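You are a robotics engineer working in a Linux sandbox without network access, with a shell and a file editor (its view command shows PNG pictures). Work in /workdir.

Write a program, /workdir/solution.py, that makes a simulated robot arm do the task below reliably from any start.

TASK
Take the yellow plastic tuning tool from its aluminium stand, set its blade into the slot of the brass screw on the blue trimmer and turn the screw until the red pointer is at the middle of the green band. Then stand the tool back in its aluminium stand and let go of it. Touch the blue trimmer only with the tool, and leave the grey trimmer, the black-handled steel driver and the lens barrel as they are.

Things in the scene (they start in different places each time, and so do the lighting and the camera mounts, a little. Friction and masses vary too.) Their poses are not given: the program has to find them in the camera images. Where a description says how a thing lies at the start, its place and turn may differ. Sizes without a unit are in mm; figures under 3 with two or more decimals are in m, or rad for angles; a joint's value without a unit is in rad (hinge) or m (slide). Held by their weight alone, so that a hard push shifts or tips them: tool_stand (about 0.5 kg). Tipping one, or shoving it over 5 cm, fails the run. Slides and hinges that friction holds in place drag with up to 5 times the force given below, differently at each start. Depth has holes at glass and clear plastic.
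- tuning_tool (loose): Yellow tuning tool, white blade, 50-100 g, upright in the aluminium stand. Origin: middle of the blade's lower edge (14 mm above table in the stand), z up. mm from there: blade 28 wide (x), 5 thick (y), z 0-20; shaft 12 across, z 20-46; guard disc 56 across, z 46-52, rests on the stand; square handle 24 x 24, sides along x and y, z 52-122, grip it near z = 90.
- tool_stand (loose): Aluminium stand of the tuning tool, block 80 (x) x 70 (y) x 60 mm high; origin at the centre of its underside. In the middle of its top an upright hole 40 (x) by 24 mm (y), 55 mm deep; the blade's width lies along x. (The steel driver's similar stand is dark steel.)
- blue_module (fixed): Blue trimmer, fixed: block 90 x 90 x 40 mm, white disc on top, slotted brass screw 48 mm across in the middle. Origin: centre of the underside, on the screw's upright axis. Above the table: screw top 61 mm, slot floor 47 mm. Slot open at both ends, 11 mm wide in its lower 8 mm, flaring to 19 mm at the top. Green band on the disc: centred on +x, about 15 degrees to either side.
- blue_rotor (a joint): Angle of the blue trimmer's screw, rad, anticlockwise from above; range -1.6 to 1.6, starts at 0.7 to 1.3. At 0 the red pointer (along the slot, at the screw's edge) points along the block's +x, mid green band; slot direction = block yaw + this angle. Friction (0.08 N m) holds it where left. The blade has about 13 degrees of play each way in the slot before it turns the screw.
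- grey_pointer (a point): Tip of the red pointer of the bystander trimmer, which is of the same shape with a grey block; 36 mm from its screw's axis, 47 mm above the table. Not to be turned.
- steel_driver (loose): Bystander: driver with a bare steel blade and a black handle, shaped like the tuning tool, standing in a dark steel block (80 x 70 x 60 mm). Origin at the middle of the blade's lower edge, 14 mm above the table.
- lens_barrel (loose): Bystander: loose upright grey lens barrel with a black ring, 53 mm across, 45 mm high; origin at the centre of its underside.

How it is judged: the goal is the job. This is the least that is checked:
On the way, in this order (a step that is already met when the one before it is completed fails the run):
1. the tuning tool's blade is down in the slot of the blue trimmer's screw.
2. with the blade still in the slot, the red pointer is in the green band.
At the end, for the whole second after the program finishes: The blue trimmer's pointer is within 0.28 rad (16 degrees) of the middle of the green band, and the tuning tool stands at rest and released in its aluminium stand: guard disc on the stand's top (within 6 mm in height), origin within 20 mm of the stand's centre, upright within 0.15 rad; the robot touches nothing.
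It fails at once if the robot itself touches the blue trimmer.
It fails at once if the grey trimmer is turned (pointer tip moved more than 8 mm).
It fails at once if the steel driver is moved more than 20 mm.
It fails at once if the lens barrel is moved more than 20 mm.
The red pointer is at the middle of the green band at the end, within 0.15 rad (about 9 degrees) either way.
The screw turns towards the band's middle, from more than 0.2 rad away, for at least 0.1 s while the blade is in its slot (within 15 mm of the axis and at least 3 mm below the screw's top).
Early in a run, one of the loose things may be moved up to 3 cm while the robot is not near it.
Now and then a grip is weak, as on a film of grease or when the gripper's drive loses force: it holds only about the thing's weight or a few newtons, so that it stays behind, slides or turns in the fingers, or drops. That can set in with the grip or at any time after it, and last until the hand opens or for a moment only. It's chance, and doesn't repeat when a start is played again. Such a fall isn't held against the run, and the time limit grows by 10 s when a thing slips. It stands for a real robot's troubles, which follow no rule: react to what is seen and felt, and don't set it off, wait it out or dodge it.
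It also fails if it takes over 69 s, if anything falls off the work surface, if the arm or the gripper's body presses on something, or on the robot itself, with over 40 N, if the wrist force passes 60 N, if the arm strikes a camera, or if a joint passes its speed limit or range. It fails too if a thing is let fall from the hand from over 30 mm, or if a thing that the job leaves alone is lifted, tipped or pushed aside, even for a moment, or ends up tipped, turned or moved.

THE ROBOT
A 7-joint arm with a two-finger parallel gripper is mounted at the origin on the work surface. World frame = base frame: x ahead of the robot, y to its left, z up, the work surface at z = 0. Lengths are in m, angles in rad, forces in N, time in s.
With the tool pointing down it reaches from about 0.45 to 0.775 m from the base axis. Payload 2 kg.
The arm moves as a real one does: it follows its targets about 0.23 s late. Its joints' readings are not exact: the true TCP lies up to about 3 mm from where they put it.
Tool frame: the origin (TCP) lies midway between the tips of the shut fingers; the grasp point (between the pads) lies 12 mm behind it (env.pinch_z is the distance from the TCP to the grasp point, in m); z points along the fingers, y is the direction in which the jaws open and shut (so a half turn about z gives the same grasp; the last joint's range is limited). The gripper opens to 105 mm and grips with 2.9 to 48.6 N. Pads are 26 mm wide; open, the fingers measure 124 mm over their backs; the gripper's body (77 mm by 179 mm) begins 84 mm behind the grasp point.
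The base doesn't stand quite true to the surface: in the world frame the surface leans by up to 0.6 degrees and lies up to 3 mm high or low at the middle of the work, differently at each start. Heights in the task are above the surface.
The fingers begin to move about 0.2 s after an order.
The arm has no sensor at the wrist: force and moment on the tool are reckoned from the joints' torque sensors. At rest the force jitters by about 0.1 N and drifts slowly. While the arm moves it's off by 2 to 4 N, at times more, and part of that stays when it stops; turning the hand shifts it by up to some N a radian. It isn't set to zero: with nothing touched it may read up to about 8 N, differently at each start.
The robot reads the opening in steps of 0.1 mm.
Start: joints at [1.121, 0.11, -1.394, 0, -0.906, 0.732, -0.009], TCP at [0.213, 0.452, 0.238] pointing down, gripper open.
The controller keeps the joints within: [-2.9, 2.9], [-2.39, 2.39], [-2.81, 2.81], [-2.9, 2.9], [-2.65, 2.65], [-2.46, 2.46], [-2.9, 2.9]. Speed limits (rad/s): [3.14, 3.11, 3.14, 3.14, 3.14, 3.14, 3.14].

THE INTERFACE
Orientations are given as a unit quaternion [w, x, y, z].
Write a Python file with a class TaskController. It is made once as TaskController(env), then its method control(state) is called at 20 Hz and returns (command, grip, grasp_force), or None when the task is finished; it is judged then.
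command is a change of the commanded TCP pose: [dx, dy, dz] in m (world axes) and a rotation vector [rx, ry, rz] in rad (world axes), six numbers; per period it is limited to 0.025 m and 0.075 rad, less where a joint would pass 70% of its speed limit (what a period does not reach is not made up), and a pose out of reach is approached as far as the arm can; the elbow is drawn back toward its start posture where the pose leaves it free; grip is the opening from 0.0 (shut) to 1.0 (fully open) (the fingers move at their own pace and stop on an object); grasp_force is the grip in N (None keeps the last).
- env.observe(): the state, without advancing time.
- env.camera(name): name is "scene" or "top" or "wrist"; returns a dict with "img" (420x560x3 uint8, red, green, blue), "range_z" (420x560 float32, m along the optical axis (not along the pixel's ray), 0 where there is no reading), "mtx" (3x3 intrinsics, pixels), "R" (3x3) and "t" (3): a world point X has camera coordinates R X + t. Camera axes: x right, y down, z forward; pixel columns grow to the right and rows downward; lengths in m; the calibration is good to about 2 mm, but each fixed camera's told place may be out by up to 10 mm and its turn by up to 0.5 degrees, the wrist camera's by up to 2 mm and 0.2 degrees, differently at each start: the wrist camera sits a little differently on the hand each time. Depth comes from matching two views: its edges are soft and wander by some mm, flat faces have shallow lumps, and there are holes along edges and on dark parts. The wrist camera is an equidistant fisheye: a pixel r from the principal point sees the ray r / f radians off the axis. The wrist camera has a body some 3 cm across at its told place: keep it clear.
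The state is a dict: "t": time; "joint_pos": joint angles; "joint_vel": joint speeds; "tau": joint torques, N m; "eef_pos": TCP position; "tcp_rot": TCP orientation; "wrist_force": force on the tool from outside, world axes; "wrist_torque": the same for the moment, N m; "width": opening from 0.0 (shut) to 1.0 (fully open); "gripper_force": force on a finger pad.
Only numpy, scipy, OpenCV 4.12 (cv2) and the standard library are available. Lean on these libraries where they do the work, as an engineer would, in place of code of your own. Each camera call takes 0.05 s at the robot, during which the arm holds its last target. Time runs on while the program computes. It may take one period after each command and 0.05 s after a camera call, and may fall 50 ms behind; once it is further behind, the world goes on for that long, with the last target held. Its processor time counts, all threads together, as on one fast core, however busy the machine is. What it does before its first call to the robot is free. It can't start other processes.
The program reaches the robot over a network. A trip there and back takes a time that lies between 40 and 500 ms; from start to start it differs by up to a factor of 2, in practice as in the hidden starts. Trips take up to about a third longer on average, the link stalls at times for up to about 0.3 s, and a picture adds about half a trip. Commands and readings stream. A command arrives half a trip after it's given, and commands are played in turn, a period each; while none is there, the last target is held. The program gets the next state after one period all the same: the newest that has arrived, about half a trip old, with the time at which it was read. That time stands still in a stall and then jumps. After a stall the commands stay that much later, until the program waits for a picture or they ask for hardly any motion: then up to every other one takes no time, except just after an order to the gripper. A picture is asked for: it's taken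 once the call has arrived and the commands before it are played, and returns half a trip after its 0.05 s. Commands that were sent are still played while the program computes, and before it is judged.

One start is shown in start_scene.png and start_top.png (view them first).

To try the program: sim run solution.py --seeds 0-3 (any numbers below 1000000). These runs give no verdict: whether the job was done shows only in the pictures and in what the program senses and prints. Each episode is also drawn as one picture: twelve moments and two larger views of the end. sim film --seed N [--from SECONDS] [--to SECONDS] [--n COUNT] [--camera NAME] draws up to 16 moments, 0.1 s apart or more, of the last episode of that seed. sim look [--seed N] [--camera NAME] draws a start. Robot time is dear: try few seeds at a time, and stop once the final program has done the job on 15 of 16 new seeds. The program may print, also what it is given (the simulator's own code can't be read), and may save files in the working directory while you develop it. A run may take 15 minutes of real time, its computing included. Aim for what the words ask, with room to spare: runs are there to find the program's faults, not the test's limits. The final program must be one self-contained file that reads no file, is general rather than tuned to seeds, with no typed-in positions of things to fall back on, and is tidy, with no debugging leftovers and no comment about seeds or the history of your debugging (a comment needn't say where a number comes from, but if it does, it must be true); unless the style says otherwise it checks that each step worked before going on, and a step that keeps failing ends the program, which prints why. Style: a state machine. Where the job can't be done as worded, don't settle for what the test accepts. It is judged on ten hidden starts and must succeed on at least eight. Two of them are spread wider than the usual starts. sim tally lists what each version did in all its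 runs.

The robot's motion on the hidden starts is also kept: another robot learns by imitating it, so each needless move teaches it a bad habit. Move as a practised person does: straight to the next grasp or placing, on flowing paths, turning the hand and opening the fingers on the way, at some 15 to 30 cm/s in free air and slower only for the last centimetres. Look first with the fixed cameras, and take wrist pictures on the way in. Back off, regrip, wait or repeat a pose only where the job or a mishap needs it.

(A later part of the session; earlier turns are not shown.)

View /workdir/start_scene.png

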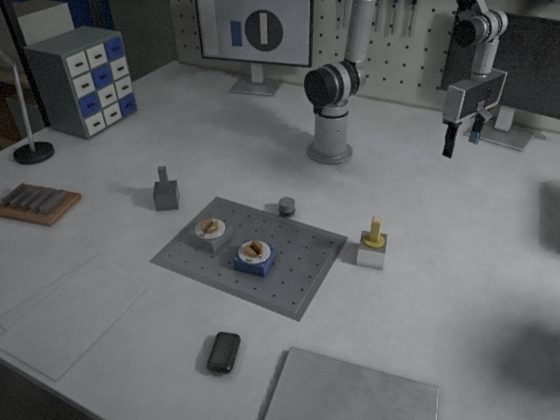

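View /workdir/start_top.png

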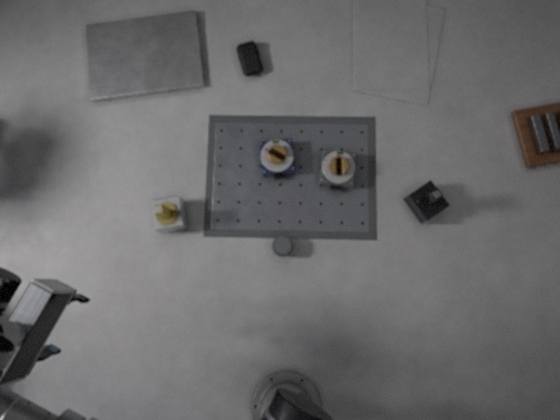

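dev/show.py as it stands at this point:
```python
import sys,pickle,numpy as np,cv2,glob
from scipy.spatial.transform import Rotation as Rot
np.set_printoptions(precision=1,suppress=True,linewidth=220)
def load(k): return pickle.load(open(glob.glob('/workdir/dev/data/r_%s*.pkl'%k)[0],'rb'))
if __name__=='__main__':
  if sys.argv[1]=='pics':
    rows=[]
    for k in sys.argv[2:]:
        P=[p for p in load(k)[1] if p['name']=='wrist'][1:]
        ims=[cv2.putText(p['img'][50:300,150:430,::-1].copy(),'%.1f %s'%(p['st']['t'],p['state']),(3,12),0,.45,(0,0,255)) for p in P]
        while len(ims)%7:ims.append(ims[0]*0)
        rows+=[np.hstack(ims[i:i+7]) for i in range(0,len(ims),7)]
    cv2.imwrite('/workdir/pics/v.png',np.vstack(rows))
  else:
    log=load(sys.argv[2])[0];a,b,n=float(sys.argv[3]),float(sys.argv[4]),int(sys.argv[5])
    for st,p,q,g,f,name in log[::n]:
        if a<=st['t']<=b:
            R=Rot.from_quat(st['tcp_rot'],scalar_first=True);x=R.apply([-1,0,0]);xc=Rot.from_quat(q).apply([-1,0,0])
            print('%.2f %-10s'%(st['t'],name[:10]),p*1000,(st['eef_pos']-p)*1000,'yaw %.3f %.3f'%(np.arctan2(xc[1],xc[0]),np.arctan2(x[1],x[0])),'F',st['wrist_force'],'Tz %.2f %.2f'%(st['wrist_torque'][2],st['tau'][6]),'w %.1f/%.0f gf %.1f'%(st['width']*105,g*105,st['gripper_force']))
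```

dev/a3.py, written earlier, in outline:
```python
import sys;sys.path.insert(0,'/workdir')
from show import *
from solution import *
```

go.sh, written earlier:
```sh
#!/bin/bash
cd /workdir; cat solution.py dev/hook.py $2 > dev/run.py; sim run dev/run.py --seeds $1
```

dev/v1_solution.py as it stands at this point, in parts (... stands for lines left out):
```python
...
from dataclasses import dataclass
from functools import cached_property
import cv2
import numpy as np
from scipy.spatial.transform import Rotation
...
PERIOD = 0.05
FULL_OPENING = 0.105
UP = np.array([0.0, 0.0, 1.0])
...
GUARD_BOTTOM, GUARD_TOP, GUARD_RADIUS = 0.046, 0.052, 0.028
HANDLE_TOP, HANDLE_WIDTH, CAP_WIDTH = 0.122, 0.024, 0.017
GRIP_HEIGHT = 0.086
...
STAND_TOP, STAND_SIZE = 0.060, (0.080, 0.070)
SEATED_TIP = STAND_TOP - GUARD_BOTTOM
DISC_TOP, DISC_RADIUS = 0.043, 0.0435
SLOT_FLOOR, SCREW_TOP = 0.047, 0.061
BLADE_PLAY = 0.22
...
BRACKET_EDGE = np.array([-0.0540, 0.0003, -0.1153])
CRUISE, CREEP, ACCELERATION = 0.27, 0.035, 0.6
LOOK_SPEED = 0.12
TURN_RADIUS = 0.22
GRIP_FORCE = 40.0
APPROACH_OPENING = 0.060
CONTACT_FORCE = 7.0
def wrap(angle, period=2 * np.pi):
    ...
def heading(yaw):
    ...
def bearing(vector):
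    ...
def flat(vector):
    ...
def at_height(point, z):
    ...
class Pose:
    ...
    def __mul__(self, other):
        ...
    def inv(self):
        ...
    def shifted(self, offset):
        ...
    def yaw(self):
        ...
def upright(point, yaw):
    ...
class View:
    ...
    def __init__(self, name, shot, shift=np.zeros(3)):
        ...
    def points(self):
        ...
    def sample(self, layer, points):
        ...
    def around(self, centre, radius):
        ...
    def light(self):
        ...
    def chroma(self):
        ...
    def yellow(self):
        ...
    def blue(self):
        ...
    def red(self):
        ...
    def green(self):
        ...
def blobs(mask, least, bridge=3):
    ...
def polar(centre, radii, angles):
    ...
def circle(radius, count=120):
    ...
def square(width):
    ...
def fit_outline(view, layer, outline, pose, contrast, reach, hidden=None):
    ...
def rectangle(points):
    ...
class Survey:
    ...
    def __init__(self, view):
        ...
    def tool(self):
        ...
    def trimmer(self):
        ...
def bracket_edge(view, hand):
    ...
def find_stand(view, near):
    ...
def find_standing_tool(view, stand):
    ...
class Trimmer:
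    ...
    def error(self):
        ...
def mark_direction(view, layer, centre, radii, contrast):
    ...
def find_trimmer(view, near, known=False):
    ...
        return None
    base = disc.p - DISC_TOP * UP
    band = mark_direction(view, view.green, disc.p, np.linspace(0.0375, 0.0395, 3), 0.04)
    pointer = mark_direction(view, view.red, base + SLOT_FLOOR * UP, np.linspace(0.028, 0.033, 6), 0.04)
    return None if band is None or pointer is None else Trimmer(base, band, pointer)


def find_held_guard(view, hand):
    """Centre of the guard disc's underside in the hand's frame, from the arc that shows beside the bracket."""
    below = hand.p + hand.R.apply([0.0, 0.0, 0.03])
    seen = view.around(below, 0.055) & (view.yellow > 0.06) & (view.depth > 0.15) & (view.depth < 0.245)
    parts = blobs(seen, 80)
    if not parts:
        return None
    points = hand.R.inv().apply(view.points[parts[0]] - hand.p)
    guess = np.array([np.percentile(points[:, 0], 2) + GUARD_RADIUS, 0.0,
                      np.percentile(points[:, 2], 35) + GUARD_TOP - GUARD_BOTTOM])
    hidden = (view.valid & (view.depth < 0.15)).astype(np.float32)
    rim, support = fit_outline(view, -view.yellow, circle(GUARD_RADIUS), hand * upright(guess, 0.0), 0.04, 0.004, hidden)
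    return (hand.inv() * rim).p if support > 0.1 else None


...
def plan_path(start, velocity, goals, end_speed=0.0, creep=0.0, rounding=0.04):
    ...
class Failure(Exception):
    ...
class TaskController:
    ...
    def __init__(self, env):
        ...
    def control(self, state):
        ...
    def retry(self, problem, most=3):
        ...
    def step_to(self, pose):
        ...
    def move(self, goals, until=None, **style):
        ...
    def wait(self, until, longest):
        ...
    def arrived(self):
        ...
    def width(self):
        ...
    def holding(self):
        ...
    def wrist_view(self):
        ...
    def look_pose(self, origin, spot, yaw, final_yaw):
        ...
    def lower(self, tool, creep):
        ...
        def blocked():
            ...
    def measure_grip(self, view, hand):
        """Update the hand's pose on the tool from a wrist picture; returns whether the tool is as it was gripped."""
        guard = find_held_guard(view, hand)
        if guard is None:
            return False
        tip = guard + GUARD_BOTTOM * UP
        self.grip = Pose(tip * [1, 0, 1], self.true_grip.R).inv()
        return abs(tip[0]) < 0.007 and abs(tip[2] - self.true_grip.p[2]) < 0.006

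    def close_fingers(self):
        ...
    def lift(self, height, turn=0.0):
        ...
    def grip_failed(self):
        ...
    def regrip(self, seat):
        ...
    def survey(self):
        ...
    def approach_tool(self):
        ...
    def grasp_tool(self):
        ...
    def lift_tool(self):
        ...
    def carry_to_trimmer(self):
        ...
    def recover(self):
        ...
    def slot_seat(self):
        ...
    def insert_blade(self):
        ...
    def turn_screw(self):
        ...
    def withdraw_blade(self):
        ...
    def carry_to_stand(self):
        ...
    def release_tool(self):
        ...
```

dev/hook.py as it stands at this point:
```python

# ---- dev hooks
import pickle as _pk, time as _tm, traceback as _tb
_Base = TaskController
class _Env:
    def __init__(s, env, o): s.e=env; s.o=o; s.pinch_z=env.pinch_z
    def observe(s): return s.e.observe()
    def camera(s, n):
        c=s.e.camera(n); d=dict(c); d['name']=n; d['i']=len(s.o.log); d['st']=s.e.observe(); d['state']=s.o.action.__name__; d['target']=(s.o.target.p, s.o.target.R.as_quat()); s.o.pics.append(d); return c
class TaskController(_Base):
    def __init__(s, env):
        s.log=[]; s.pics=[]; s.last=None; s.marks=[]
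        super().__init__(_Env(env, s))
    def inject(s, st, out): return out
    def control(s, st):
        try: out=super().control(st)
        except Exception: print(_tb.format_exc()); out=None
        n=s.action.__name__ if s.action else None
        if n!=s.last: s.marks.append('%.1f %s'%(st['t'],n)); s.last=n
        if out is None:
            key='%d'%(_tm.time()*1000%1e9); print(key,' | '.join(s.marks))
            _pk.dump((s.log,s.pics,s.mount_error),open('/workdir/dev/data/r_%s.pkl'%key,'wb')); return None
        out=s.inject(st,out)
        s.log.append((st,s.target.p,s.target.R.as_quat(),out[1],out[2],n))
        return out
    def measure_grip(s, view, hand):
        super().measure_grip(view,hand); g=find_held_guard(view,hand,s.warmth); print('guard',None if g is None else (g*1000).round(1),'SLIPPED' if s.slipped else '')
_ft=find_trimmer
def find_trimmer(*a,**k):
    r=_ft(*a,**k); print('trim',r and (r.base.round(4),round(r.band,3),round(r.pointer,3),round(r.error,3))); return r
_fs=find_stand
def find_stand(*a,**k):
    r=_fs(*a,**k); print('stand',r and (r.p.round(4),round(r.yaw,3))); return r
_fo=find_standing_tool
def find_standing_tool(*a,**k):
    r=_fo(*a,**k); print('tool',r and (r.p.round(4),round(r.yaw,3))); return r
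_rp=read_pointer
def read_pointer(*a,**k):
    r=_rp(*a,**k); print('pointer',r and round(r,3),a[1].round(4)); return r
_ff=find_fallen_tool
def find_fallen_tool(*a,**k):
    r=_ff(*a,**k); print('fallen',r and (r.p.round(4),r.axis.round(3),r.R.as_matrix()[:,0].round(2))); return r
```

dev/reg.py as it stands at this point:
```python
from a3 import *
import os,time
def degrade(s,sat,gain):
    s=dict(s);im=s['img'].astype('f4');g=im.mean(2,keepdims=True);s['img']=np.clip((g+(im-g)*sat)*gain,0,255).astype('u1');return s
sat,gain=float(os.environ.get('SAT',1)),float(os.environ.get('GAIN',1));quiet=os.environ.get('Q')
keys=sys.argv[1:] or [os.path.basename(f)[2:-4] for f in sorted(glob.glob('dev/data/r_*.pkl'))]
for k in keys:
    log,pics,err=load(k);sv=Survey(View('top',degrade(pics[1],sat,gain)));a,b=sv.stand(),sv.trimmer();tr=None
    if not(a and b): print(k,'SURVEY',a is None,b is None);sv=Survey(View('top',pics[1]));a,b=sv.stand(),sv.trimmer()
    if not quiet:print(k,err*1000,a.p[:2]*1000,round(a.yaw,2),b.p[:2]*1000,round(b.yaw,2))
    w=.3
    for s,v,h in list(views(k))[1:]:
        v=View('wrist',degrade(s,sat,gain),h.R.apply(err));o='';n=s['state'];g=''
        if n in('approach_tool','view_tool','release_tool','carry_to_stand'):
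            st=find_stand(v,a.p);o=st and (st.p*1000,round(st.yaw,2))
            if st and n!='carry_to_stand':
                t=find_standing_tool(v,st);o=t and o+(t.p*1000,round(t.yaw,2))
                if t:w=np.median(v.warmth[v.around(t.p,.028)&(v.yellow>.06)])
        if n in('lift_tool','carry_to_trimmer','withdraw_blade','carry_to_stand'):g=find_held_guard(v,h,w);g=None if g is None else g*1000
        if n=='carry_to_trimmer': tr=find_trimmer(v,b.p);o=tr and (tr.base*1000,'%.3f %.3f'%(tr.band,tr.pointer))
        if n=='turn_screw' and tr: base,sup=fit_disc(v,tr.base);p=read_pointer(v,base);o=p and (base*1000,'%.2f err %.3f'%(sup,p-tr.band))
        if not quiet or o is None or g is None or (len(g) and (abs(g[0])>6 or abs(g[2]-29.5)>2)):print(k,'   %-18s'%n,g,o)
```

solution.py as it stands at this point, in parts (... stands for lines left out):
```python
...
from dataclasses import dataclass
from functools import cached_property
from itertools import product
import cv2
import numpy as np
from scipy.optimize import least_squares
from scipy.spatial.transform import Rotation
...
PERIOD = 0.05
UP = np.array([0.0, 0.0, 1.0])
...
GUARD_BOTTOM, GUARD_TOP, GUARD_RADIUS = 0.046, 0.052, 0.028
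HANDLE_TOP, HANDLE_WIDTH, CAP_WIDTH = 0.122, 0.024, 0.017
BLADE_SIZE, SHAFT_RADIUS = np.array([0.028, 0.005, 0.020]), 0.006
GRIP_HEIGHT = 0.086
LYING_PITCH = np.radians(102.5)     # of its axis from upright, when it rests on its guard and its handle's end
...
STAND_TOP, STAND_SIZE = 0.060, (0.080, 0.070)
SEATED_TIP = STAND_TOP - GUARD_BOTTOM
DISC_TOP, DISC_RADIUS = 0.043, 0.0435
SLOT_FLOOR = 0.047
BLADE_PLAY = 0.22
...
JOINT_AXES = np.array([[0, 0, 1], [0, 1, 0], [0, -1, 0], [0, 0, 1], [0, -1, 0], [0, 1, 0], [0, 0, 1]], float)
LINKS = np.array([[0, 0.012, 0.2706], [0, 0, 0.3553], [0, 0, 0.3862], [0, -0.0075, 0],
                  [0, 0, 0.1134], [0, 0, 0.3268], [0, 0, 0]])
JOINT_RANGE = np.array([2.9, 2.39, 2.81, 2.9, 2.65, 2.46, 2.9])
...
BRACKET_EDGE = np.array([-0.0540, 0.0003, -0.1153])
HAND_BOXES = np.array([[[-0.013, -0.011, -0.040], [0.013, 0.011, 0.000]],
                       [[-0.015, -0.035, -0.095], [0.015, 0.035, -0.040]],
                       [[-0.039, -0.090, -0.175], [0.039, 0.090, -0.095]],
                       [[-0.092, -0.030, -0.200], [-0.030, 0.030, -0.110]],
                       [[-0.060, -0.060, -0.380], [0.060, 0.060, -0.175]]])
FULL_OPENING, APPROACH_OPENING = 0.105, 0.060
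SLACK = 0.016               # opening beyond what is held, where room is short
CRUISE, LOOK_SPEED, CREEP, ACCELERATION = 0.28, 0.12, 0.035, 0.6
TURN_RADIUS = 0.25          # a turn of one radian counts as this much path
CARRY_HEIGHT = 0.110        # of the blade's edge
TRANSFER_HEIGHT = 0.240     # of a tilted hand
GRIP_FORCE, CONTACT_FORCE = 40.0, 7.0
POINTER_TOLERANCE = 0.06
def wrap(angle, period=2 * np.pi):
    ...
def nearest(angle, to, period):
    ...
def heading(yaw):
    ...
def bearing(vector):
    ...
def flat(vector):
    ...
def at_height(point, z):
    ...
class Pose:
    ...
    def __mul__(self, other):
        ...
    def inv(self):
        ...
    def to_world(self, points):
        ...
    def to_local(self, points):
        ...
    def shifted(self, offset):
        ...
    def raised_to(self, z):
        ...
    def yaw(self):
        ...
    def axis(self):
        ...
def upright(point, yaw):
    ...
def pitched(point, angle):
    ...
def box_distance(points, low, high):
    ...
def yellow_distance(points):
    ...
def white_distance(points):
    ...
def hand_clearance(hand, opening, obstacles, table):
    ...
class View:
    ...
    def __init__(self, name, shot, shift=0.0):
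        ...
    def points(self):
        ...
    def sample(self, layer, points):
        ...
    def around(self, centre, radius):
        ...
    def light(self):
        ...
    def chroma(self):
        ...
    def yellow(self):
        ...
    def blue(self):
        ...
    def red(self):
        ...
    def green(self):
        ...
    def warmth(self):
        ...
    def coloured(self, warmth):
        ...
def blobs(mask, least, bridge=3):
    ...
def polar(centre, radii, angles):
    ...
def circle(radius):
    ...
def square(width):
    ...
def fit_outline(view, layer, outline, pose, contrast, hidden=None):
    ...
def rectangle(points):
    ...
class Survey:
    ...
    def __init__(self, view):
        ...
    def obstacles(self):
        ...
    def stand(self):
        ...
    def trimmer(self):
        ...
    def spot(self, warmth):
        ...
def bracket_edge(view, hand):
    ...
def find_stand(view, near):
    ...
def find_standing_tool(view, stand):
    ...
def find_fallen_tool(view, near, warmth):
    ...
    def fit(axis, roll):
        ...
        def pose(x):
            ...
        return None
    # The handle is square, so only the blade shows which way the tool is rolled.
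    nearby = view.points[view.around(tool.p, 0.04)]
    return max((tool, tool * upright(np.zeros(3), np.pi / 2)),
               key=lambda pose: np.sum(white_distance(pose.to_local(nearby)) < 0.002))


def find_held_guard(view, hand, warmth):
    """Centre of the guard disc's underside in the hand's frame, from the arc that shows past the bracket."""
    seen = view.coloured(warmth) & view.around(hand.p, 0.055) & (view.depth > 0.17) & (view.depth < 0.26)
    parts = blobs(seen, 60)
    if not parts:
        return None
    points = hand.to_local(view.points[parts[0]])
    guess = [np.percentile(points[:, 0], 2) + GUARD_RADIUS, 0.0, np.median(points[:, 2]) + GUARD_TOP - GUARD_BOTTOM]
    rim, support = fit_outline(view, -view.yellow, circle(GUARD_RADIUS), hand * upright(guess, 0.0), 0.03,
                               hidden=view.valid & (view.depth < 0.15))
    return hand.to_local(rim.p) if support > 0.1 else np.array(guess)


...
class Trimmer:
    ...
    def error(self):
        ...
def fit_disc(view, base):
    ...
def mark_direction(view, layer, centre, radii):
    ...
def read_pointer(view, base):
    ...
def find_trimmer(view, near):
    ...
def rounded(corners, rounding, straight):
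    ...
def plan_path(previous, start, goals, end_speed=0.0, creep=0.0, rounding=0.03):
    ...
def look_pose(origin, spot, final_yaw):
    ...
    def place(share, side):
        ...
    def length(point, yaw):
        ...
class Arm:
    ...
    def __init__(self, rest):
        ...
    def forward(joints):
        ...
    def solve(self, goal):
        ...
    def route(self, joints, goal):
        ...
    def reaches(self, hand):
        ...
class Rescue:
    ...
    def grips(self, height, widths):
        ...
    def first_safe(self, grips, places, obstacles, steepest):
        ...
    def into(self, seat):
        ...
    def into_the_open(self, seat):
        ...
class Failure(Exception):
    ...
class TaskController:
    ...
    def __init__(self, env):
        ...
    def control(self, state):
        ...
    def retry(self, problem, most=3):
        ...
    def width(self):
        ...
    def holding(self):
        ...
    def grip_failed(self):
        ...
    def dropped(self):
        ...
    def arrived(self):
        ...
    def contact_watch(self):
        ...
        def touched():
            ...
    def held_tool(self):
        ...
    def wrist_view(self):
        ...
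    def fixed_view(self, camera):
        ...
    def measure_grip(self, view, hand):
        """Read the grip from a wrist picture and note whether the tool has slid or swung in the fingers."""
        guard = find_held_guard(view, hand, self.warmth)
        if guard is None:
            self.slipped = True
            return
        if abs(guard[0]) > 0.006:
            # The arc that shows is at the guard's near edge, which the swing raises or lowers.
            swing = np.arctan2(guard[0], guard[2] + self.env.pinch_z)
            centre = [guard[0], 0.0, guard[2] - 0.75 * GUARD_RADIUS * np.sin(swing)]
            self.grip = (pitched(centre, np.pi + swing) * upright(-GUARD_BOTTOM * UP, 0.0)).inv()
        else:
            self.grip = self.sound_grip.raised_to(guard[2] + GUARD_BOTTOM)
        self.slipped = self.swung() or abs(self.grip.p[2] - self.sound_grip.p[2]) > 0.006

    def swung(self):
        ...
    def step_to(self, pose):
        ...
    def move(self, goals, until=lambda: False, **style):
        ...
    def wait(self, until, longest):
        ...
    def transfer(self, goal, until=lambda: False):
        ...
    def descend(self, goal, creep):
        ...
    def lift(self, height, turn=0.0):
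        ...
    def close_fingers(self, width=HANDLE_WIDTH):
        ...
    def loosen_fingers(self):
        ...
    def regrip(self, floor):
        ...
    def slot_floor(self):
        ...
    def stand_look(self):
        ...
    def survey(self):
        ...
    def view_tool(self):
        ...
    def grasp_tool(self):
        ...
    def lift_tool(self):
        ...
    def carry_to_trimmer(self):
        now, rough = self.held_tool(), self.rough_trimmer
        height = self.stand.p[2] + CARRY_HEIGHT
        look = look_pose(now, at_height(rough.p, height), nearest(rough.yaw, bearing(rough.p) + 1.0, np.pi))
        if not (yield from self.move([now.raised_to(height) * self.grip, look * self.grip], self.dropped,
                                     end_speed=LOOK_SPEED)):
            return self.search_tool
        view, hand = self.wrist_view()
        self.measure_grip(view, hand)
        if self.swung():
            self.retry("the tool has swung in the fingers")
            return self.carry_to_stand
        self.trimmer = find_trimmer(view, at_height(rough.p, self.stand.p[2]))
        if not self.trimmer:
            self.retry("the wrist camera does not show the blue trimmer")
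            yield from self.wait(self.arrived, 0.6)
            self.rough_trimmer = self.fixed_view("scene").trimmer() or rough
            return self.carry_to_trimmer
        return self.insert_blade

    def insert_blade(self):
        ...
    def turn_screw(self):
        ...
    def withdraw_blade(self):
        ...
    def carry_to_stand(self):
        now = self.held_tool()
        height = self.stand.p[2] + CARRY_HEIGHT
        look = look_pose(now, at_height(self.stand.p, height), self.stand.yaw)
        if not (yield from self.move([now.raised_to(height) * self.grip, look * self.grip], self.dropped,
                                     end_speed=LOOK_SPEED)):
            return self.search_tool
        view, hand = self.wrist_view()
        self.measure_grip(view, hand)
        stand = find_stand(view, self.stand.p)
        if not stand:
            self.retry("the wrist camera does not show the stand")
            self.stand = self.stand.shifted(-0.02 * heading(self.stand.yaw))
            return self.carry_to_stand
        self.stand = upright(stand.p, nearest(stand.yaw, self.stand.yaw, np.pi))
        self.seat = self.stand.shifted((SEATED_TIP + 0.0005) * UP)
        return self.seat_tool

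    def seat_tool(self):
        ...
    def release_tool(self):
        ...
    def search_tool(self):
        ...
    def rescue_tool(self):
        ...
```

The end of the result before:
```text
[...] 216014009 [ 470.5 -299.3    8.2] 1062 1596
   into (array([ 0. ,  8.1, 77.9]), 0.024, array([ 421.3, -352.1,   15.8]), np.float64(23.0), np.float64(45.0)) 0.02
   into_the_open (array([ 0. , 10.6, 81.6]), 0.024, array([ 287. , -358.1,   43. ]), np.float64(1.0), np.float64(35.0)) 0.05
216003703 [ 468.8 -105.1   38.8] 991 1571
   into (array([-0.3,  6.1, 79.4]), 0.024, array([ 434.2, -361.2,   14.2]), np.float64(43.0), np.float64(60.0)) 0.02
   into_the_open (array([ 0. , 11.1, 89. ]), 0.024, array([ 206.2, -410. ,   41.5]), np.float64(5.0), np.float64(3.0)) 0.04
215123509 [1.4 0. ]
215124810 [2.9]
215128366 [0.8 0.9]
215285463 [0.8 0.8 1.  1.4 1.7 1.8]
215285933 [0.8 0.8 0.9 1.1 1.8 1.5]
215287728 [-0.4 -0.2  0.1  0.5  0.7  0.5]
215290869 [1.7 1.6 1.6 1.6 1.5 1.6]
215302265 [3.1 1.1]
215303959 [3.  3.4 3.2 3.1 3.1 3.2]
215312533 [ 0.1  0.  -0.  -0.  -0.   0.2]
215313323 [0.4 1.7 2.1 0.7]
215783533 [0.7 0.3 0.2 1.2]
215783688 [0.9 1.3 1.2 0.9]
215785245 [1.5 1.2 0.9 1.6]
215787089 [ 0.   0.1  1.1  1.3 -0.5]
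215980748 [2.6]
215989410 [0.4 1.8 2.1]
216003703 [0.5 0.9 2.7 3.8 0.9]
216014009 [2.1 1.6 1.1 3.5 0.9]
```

```bash
cd /workdir; python3 - <<'E'
s=open('solution.py').read()
def rep(a,b):
    global s
    assert a in s,a
    s=s.replace(a,b)
rep("def find_held_guard(view, hand, warmth):","def find_held_guard(view, hand):")
rep("seen = view.coloured(warmth) & view.around(hand.p, 0.055)","seen = (view.yellow > 0.06) & view.around(hand.p, 0.055)")
rep("find_held_guard(view, hand, self.warmth)","find_held_guard(view, hand)")
rep('''        self.measure_grip(view, hand)
        if self.swung():''','''        self.measure_grip(view, hand)
        if self.swung():''')
open('solution.py','w').write(s)
E
sed -i 's/find_held_guard(view,hand,s.warmth)/find_held_guard(view,hand)/' dev/hook.py; sed -i 's/find_held_guard(v,h,w)/find_held_guard(v,h)/' dev/reg.py; Q=1 python3 dev/reg.py | grep -v 2152; dev/go.sh 11-14 dev/inj_drop.py
```

```text
215303959    lift_tool          [ 6.2  0.2 29.9] 
215312533    lift_tool          [ 6.   0.6 29.7] 
215787089    carry_to_trimmer   [ 0.9  0.3 27.4] (array([605.9,  30.5,   2.4]), '-0.279 0.530')
215980748    carry_to_trimmer   None (array([ 478.5, -139.5,   -1.2]), '-0.044 0.970')
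216003703    carry_to_trimmer   [ 0.   0.5 35.3] (array([585.4, 118.7,   1.3]), '0.059 1.162')
216014009    carry_to_trimmer   None None
seed 11: ran (44.66 s, 0.57 s of it while the program computed)
  peaks (forces smoothed over 0.04 s; joint_speed as a share of its limit): {'wrist_N': 12.32, 'joint_speed': 0.37}
  printed:
    stand (array([ 0.3953, -0.2886, -0.003 ]), 0.168)
    tool (array([ 0.3945, -0.2878,  0.0115]), 0.271)
    guard [-0.7 -0.2 30.3] 
    INJECT drop carry_to_trimmer 7.2417
    8.0 s: the tool is out of the hand and not in its stand
    fallen (array([ 0.4925, -0.3439,  0.0173]), array([0.159, 0.954, 0.254]), array([ 0.52,  0.14, -0.84]))
    fallen (array([ 0.5039, -0.2485,  0.0349]), array([-0.141, -0.967, -0.214]), array([-0.99,  0.14, -0.  ]))
    fallen (array([ 0.504 , -0.2482,  0.035 ]), array([-0.143, -0.966, -0.214]), array([-0.99,  0.15, -0.02]))
    stand (array([ 0.3948, -0.2889, -0.0038]), 0.143)
    stand (array([ 0.3936, -0.2886, -0.0034]), 0.137)
    tool (array([ 0.3931, -0.2872,  0.0111]), 0.151)
    guard [-0.6 -0.3 30. ] 
    guard [-0.5 -0.3 29.9] 
    pointer -0.106 [ 0.6441  0.0316 -0.0029]
    trim (array([ 0.6441,  0.0316, -0.0029]), np.float64(-0.856), np.float64(-0.106), np.float64(0.751))
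    pointer -0.476 [ 0.6441  0.0304 -0.0029]
    pointer -0.844 [ 0.6444  0.0308 -0.0029]
    guard [-0.2 -0.5 30. ] 
    guard [-0.5 -0.4 29.9] 
    stand (array([ 0.3946, -0.2896, -0.0036]), 0.131)
    stand (array([ 0.3938, -0.2887, -0.0034]), 0.131)
    tool (array([ 0.3938, -0.2889,  0.0112]), 0.132)
    Done: the pointer is +0.01 rad from the band's middle; the tool is in its stand.
    216211127 0.0 view_tool | 3.5 grasp_tool | 5.7 lift_tool | 6.2 carry_to_trimmer | 8.0 search_tool | 12.0 rescue_tool | 22.4 seat_tool | 25.0 release_tool | 29.0 view_tool | 29.5 grasp_tool | 31.3 lift_tool | 31.9 carry_to_trimmer | 33.6 insert_blade | 35.3 turn_screw | 37.2 withdraw_blade | 37.9 carry_to_stand | 40.0 seat_tool | 41.7 release_tool | 42.4 view_tool | 43.1 None
seed 12: ran (46.08 s, 0.38 s of it while the program computed)
  peaks (forces smoothed over 0.04 s; joint_speed as a share of its limit): {'wrist_N': 5.76, 'joint_speed': 0.42}
  printed:
    stand (array([0.5913, 0.144 , 0.0012]), -0.29)
    tool (array([0.593 , 0.143 , 0.0157]), -0.271)
    guard [-0.2  0.2 30.5] 
    INJECT drop carry_to_trimmer 6.475
    guard [ 1.2  4.1 78.4] SLIPPED
    pointer 0.53 [ 0.4776 -0.0904  0.0032]
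    trim (array([ 0.4776, -0.0904,  0.0032]), np.float64(-0.302), np.float64(0.53), np.float64(0.831))
    7.4 s: the tool is out of the hand and not in its stand
    fallen None
    fallen (array([ 0.1167, -0.2372,  0.0389]), array([ 0.974,  0.057, -0.218]), array([-0.06,  1.  ,  0.01]))
    fallen (array([ 0.1155, -0.2398,  0.0391]), array([ 0.97 ,  0.101, -0.22 ]), array([-0.1 ,  0.99,  0.01]))
    stand None
    stand (array([0.5904, 0.1435, 0.0013]), -0.298)
    tool (array([0.5892, 0.1455, 0.0156]), -0.305)
    guard [-0.2  0.2 30.3] 
    guard [-0.5  0.1 30.2] 
    pointer 0.532 [ 0.4776 -0.0904  0.0032]
    trim (array([ 0.4776, -0.0904,  0.0032]), np.float64(-0.301), np.float64(0.532), np.float64(0.832))
    pointer 0.055 [ 0.4779 -0.0907  0.0032]
    pointer -0.303 [ 0.4781 -0.0903  0.0032]
    guard [-0.   0.3 30.5] 
    guard [-0.3  0.4 30.3] 
    stand (array([5.889e-01, 1.439e-01, 2.000e-04]), -0.299)
    stand (array([0.5902, 0.1439, 0.0011]), -0.295)
    tool (array([0.5888, 0.145 , 0.0155]), -0.298)
    Done: the pointer is -0.00 rad from the band's middle; the tool is in its stand.
    216203457 0.0 view_tool | 2.6 grasp_tool | 4.6 lift_tool | 5.2 carry_to_trimmer | 6.9 insert_blade | 7.4 search_tool | 11.7 rescue_tool | 24.5 seat_tool | 26.9 release_tool | 30.8 view_tool | 31.3 grasp_tool | 33.4 lift_tool | 33.9 carry_to_trimmer | 35.7 insert_blade | 37.5 turn_screw | 39.7 withdraw_blade | 40.3 carry_to_stand | 41.6 seat_tool | 43.2 release_tool | 43.8 view_tool | 44.6 None
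seed 13: ran (40.3 s, 0.34 s of it while the program computed)
  peaks (forces smoothed over 0.04 s; joint_speed as a share of its limit): {'wrist_N': 34.95, 'joint_speed': 0.34}
  printed:
    stand (array([5.97e-01, 2.37e-01, 4.00e-04]), -0.32)
    tool (array([0.5955, 0.2406, 0.0147]), -0.379)
    guard [ 0.5 -0.2 30.9] 
    guard [ 0.2 -0.2 30.9] 
    pointer 0.642 [ 0.6557 -0.0412  0.0007]
    trim (array([ 0.6557, -0.0412,  0.0007]), np.float64(-0.142), np.float64(0.642), np.float64(0.784))
    pointer 0.238 [ 0.6547 -0.042   0.0007]
    pointer -0.135 [ 0.6546 -0.0417  0.0007]
    guard [ 0.7 -0.1 30.9] 
    INJECT drop carry_to_stand 11.625
    guard None SLIPPED
    stand None
    12.4 s: the wrist camera does not show the stand
    12.6 s: the tool is out of the hand and not in its stand
    fallen (array([0.4603, 0.3077, 0.0027]), array([-0.761, -0.6  ,  0.245]), array([ 0.65, -0.73,  0.22]))
    fallen (array([0.3336, 0.2051, 0.0408]), array([ 0.778,  0.586, -0.226]), array([-0.2 , -0.11, -0.97]))
    fallen (array([0.3336, 0.2035, 0.0406]), array([ 0.75 ,  0.623, -0.222]), array([-0.17, -0.14, -0.98]))
    trim None
    stand None
    27.2 s: the blade did not go into the stand
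    28.5 s: the blade did not go into the stand
    29.9 s: the blade did not go into the stand
    31.3 s: the blade did not go into the stand
    32.6 s: the blade did not go into the stand
    34.0 s: the blade did not go into the stand
    35.5 s: the blade did not go into the stand
    37.0 s: the blade did not go into the stand
    38.5 s: the blade did not go into the stand
    Giving up: the tool does not go into its stand.
    216196139 0.0 view_tool | 2.4 grasp_tool | 4.2 lift_tool | 4.7 carry_to_trimmer | 6.4 insert_blade | 8.2 turn_screw | 10.2 withdraw_blade | 10.8 carry_to_stand | 12.6 search_tool | 16.5 rescue_tool | 25.7 seat_tool | 38.8 None
seed 14: ran (42.42 s, 0.39 s of it while the program computed)
  peaks (forces smoothed over 0.04 s; joint_speed as a share of its limit): {'wrist_N': 10.29, 'joint_speed': 0.39}
  printed:
    stand (array([ 0.4687,  0.3792, -0.0011]), 0.141)
    tool (array([0.4686, 0.3836, 0.013 ]), 0.122)
    guard [ 0.  -0.  30.6] 
    INJECT drop carry_to_trimmer 4.8333
    5.6 s: the tool is out of the hand and not in its stand
    fallen (array([0.4809, 0.2471, 0.0369]), array([ 0.382, -0.901, -0.204]), array([ 0.04, -0.2 ,  0.98]))
    fallen (array([0.4837, 0.249 , 0.037 ]), array([ 0.365, -0.908, -0.206]), array([ 0.13, -0.17,  0.98]))
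    stand (array([ 0.4652,  0.3775, -0.0031]), 0.083)
    stand (array([ 0.4679,  0.3793, -0.0012]), 0.143)
    tool (array([0.4662, 0.3769, 0.0131]), 0.119)
    guard [-0.2  0.  30.5] 
    guard [-0.3 -0.  30.7] 
    pointer 0.884 [ 0.6669 -0.0426  0.0023]
    trim (array([ 0.6669, -0.0426,  0.0023]), np.float64(0.145), np.float64(0.884), np.float64(0.739))
    pointer 0.527 [ 0.6667 -0.0437  0.0023]
    pointer 0.153 [ 0.6667 -0.0434  0.0023]
    guard [ 0.2  0.  30.6] 
    guard [-0.1  0.  30.5] 
    stand (array([ 0.4663,  0.3782, -0.0023]), 0.122)
    stand (array([ 0.468 ,  0.3787, -0.0014]), 0.136)
    tool (array([0.466 , 0.3792, 0.0129]), 0.13)
    Done: the pointer is +0.01 rad from the band's middle; the tool is in its stand.
    216200180 0.0 view_tool | 1.7 grasp_tool | 3.5 lift_tool | 4.0 carry_to_trimmer | 5.6 search_tool | 8.0 rescue_tool | 17.9 seat_tool | 20.6 release_tool | 25.9 view_tool | 26.4 grasp_tool | 28.2 lift_tool | 28.8 carry_to_trimmer | 31.2 insert_blade | 32.9 turn_screw | 35.0 withdraw_blade | 35.6 carry_to_stand | 37.8 seat_tool | 39.4 release_tool | 40.1 view_tool | 40.9 None
seed 11 drawn, picture: /workdir/pics/film_30_11.png
seed 12 drawn, picture: /workdir/pics/film_30_12.png
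seed 13 drawn, picture: /workdir/pics/film_30_13.png
seed 14 drawn, picture: /workdir/pics/film_30_14.png
4 run
```

```bash
cd /workdir; python3 dev/show.py log 216196139 19 29 3 | cut -c1-150; python3 - <<'E'
import sys;sys.path.insert(0,'dev')
from a3 import *
ims=[]
for s,v,h in views('216196139'):
    if s['state']=='search_tool':
        d=cv2.applyColorMap(np.clip(v.points[...,2]/.1*255,0,255).astype('u1'),cv2.COLORMAP_TURBO);d[~v.valid]=0
        ims.append(np.vstack([s['img'][:260,:,::-1],d[:260]]))
cv2.imwrite('pics/v.png',np.hstack(ims))
E
sim film --seed 13 --from 19 --to 29 --n 6 --camera scene
```

View /workdir/pics/v.png

View /workdir/pics/film_30_13.png

```text
19.09 rescue_too [392.1 252.1 228.4] [-0.7  0.6 13.2] yaw 0.696 0.696 F [2.7 9.  0.8] Tz 0.57 0.52 w 40.0/40 gf 0.0
19.23 rescue_too [392.1 252.1 204.4] [-0.1  0.4 36.8] yaw 0.696 0.697 F [2.7 9.2 0.8] Tz 0.57 0.53 w 40.0/40 gf 0.0
19.39 rescue_too [392.1 252.1 167.6] [ 1.   0.9 72.6] yaw 0.696 0.696 F [2.7 9.4 1.2] Tz 0.60 0.67 w 40.0/40 gf 0.0
19.54 rescue_too [392.1 252.1 126.2] [  1.3   0.5 102.1] yaw 0.696 0.697 F [3.2 9.9 2.1] Tz 0.59 1.08 w 40.0/40 gf 0.0
19.69 rescue_too [392.1 252.1  85.7] [  1.6  -0.6 117.2] yaw 0.696 0.693 F [ 3.  10.   1.2] Tz 0.64 1.14 w 40.0/40 gf 0.0
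19.85 rescue_too [392.1 252.1  55.6] [  1.9  -1.3 109.6] yaw 0.696 0.692 F [1.9 9.6 2.6] Tz 0.67 1.17 w 40.0/40 gf 0.0
19.99 rescue_too [392.1 252.1  38.6] [ 1.8 -1.3 88.8] yaw 0.696 0.693 F [2.7 9.9 1.5] Tz 0.64 1.17 w 40.0/40 gf 0.0
20.14 rescue_too [392.1 252.1  32.3] [ 1.2 -1.2 56.4] yaw 0.696 0.694 F [2.9 8.6 1.7] Tz 0.52 0.96 w 40.0/40 gf 0.0
20.30 rescue_too [392.1 252.1  27.1] [ 0.4 -0.6 30.6] yaw 0.696 0.695 F [2.9 9.6 0.5] Tz 0.59 1.06 w 40.0/40 gf 0.0
20.44 rescue_too [392.1 252.1  21.9] [ 0.2 -0.3 20.2] yaw 0.696 0.696 F [3.6 9.3 1.1] Tz 0.54 1.01 w 40.0/40 gf 0.0
20.57 rescue_too [392.1 252.1  17.9] [ 0.4  0.1 16.9] yaw 0.696 0.696 F [3.6 9.2 1. ] Tz 0.52 1.00 w 40.0/40 gf 0.0
20.74 rescue_too [392.1 252.1  17.1] [ 0.5  0.3 11.3] yaw 0.696 0.696 F [3.5 8.2 1.4] Tz 0.45 0.86 w 40.0/40 gf 0.0
20.89 rescue_too [392.1 252.1  17.1] [0.3 0.3 5.8] yaw 0.696 0.696 F [3.2 8.4 1. ] Tz 0.48 0.88 w 40.0/40 gf 0.0
21.05 rescue_too [392.1 252.1  17.1] [0.1 0.2 1.9] yaw 0.696 0.696 F [2.8 8.3 1. ] Tz 0.49 0.93 w 40.0/0 gf 0.0
21.19 rescue_too [392.1 252.1  17.1] [0.1 0.2 0.9] yaw 0.696 0.696 F [2.9 8.5 1.2] Tz 0.52 0.89 w 40.0/0 gf 0.0
21.35 rescue_too [392.1 252.1  17.1] [0.2 0.2 0.6] yaw 0.696 0.696 F [3.  8.7 1.2] Tz 0.51 0.96 w 33.0/0 gf 0.0
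21.48 rescue_too [392.1 252.1  20.1] [ 0.2  0.3 -2.6] yaw 0.696 0.696 F [3.2 8.9 2.2] Tz 0.51 0.91 w 23.8/0 gf 39.7
21.51 rescue_too [392.1 252.1  35.5] [  0.2   0.3 -18.1] yaw 0.696 0.696 F [3.3 8.9 2.3] Tz 0.52 0.97 w 23.8/0 gf 39.7
21.79 rescue_too [392.1 252.1  64.4] [  0.2   0.3 -46.9] yaw 0.696 0.696 F [3.3 9.1 2.9] Tz 0.52 0.88 w 23.8/0 gf 39.7
21.94 rescue_too [392.1 252.1 104.6] [ -0.1   0.  -87.1] yaw 0.696 0.696 F [3.2 8.9 1. ] Tz 0.52 0.86 w 23.8/0 gf 39.7
22.10 rescue_too [392.1 252.1 146.3] [  -1.4   -0.8 -126. ] yaw 0.696 0.696 F [ 3.5  8.9 -0.8] Tz 0.50 0.62 w 23.8/0 gf 39.7
22.25 rescue_too [392.1 252.1 184.7] [  -1.4   -0.5 -143.7] yaw 0.696 0.696 F [3.5 9.3 0.7] Tz 0.52 0.51 w 23.8/0 gf 39.7
22.38 rescue_too [393.8 250.3 213.3] [  -1.9    2.4 -142.5] yaw 0.668 0.697 F [3.6 9.4 0.9] Tz 0.52 0.51 w 23.8/0 gf 39.7
22.55 rescue_too [397.8 246.  231.2] [  -5.6    7.7 -116. ] yaw 0.601 0.698 F [ 2.4  9.6 -0. ] Tz 0.64 0.62 w 23.8/0 gf 39.7
22.69 rescue_too [405.  238.3 239.7] [-12.7  15.5 -86.1] yaw 0.489 0.699 F [ 2.8  9.7 -1.2] Tz 0.62 0.65 w 23.8/0 gf 39.7
22.83 rescue_too [414.4 228.4 240. ] [-21.2  24.5 -52.7] yaw 0.363 0.691 F [ 3.7 10.6  0.7] Tz 0.61 0.88 w 23.8/0 gf 39.7
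22.99 rescue_too [425.8 217.3 240. ] [-29.2  31.  -25. ] yaw 0.250 0.647 F [2.7 9.8 0.1] Tz 0.72 1.20 w 23.8/0 gf 39.7
23.07 rescue_too [438.9 206.5 240. ] [-40.5  39.6 -15.7] yaw 0.167 0.614 F [ 2.5 10.  -0.5] Tz 0.74 1.23 w 23.8/0 gf 39.7
23.29 rescue_too [453.4 196.  240. ] [-45.3  40.7   2. ] yaw 0.108 0.459 F [ 2.5 10.4 -1. ] Tz 0.97 1.34 w 23.8/0 gf 39.7
23.44 rescue_too [468.7 186.3 240. ] [-52.3  39.9   3.8] yaw 0.064 0.336 F [ 1.9 10.3  0.1] Tz 1.15 1.38 w 23.8/0 gf 39.7
23.59 rescue_too [485.1 178.7 240. ] [-58.2  36.3   4.3] yaw 0.034 0.230 F [ 1.7 10.1 -0.2] Tz 1.24 1.38 w 23.8/0 gf 39.7
23.71 rescue_too [502.3 173.4 240. ] [-65.3  33.2   4.2] yaw 0.015 0.166 F [ 1.4  9.9 -1.4] Tz 1.31 1.47 w 23.8/0 gf 39.7
23.71 rescue_too [519.8 170.7 240. ] [-82.7  35.9   4.2] yaw 0.002 0.166 F [ 1.4  9.9 -1.4] Tz 1.31 1.47 w 23.8/0 gf 39.7
24.04 rescue_too [536.7 172.2 240. ] [-66.7  12.    4.1] yaw -0.012 0.050 F [ 0.1 10.2 -2.6] Tz 1.50 1.69 w 23.8/0 gf 39.7
24.20 rescue_too [552.5 178.2 240. ] [-64.9  -2.    4.1] yaw -0.031 0.021 F [ 0.5 10.6 -3.6] Tz 1.58 1.82 w 23.8/0 gf 39.7
24.34 rescue_too [565.5 189.3 240. ] [-61.5 -18.1   4.2] yaw -0.065 0.002 F [ 1.2 10.3 -2.7] Tz 1.50 1.70 w 23.8/0 gf 39.7
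24.49 rescue_too [574.6 205.6 240. ] [-53.1 -36.7   4.4] yaw -0.126 -0.012 F [ 0.8  9.7 -2.1] Tz 1.36 1.57 w 23.8/0 gf 39.7
24.64 rescue_too [579.6 223.5 240. ] [-41.  -52.8   4.6] yaw -0.209 -0.027 F [ 1.  10.4 -3.1] Tz 1.36 1.80 w 23.8/0 gf 39.7
24.79 rescue_too [582.4 235.5 240. ] [-28.  -58.5   5. ] yaw -0.280 -0.049 F [-0.6 10.6 -3.8] Tz 1.24 1.77 w 23.8/0 gf 39.7
24.94 rescue_too [583.7 240.8 240. ] [-16.3 -52.2   5.4] yaw -0.315 -0.088 F [-0.5 10.7 -3.9] Tz 1.09 1.85 w 23.8/0 gf 39.7
25.09 rescue_too [583.8 241.4 240. ] [ -7.5 -36.9   6. ] yaw -0.320 -0.152 F [-0.2 10.3 -2.9] Tz 0.93 1.70 w 23.8/0 gf 39.7
25.24 rescue_too [583.8 241.4 240. ] [ -2.5 -21.3   6.3] yaw -0.320 -0.230 F [-0.2  9.  -1.6] Tz 0.73 1.48 w 23.8/0 gf 39.7
25.39 rescue_too [583.8 241.4 240. ] [ -0.1 -10.4   6.1] yaw -0.320 -0.293 F [-0.8  9.6 -1.8] Tz 0.71 1.52 w 23.8/0 gf 39.7
25.55 rescue_too [583.8 241.4 240. ] [ 1.  -4.4  5.2] yaw -0.320 -0.324 F [-0.2  9.2 -1.4] Tz 0.67 1.54 w 23.8/0 gf 39.7
25.69 rescue_too [583.8 241.4 240. ] [ 0.7 -1.8  2.9] yaw -0.320 -0.325 F [-0.1  9.4 -1.4] Tz 0.69 1.60 w 23.8/0 gf 39.7
25.84 seat_tool  [583.8 241.4 233.5] [ 0.5 -0.7  8.4] yaw -0.320 -0.324 F [-0.4  9.4 -1.1] Tz 0.68 1.54 w 23.8/0 gf 39.7
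25.99 seat_tool  [583.8 241.4 214. ] [ 0.3 -0.  27.4] yaw -0.320 -0.322 F [-0.2  9.7 -1. ] Tz 0.71 1.62 w 23.8/0 gf 39.7
26.15 seat_tool  [583.8 241.4 182.6] [ 0.3  0.5 58.5] yaw -0.320 -0.325 F [-0.2  9.7 -1.2] Tz 0.71 1.59 w 23.8/0 gf 39.7
26.29 seat_tool  [583.8 241.4 157.8] [ 0.5  0.3 79.4] yaw -0.320 -0.333 F [-0.3  9.7 -0.5] Tz 0.70 1.63 w 23.8/0 gf 39.7
26.44 seat_tool  [583.8 241.4 146. ] [ 0.5  0.8 72.2] yaw -0.320 -0.329 F [-1.1 10.4 -0.9] Tz 0.73 1.72 w 23.8/0 gf 39.7
26.59 seat_tool  [583.8 241.4 140.8] [ 0.3  1.2 49.4] yaw -0.320 -0.324 F [-0.6  9.6 -2.1] Tz 0.67 1.59 w 23.8/0 gf 39.7
26.74 seat_tool  [583.8 241.4 135.7] [-0.3  1.2 29.1] yaw -0.320 -0.318 F [-2.1  9.7 -1.9] Tz 0.65 1.55 w 23.8/0 gf 39.7
26.89 seat_tool  [583.8 241.4 130.5] [-0.6  1.4 19.8] yaw -0.320 -0.316 F [-1.4 10.3 -2.2] Tz 0.71 1.58 w 23.8/0 gf 39.7
27.04 seat_tool  [583.8 241.4 125.3] [-0.3  1.8 18.2] yaw -0.320 -0.319 F [-1.5 10.4 -1.7] Tz 0.73 1.68 w 23.8/0 gf 39.7
27.19 seat_tool  [583.8 241.4 142.9] [ 1.3  2.3 -1.6] yaw -0.320 -0.317 F [-5.   9.4 16.5] Tz 0.32 1.80 w 23.8/0 gf 39.7
27.34 seat_tool  [583.8 241.4 147.8] [ 3.2  2.8 -7.1] yaw -0.320 -0.320 F [-6.9 10.1 28.2] Tz 0.34 1.82 w 23.8/0 gf 40.0
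27.49 seat_tool  [583.8 241.4 152.8] [  4.4   2.4 -12.9] yaw -0.320 -0.320 F [-5.7 11.3 31.4] Tz 0.64 1.12 w 23.8/0 gf 40.0
27.64 seat_tool  [585.9 247.6 148.9] [-0.1 -3.9 -8.6] yaw -0.320 -0.302 F [ 0.7 10.6  3.3] Tz 0.81 1.23 w 23.8/0 gf 40.0
27.79 seat_tool  [586. 248. 143.] [-2.9 -5.  -0.7] yaw -0.320 -0.299 F [-0.5 10.8 -1. ] Tz 0.79 1.26 w 23.8/0 gf 40.0
27.94 seat_tool  [586.  248.  137.8] [-2.7 -5.8 10.5] yaw -0.320 -0.308 F [-0.8 10.3 -1.1] Tz 0.75 1.18 w 23.8/0 gf 40.0
28.08 seat_tool  [586.  248.  132.6] [ 0.2 -1.5 18.9] yaw -0.320 -0.325 F [-0.6 10.4 -0.1] Tz 0.76 1.68 w 23.8/0 gf 40.0
28.24 seat_tool  [586.  248.  127.4] [-0.1 -2.3 16.8] yaw -0.320 -0.330 F [-1.1  9.8 -0.6] Tz 0.70 1.62 w 23.8/0 gf 40.0
28.39 seat_tool  [586.  248.  122.2] [ 0.5 -1.9 18. ] yaw -0.320 -0.327 F [-3.   9.3  5.5] Tz 0.55 1.55 w 23.8/0 gf 40.0
28.53 seat_tool  [586.  248.  142.6] [ 2.2 -1.5 -2.7] yaw -0.320 -0.324 F [-6.3  9.3 19.5] Tz 0.35 1.62 w 23.8/0 gf 40.0
28.68 seat_tool  [586.  248.  150.2] [  3.9  -1.6 -10.6] yaw -0.320 -0.327 F [-7.9  9.4 30.6] Tz 0.26 1.66 w 23.8/0 gf 40.0
28.84 seat_tool  [585.4 246.3 152.6] [  5.1   0.2 -13.3] yaw -0.320 -0.316 F [ 0.5 10.6 13. ] Tz 0.95 0.84 w 23.8/0 gf 40.0
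28.99 seat_tool  [582.  235.8 149.1] [ 5.3 10.5 -9.2] yaw -0.320 -0.308 F [-0.9  8.9 -1.8] Tz 0.63 0.94 w 23.8/0 gf 40.0
picture: /workdir/pics/part_1_13.png
```

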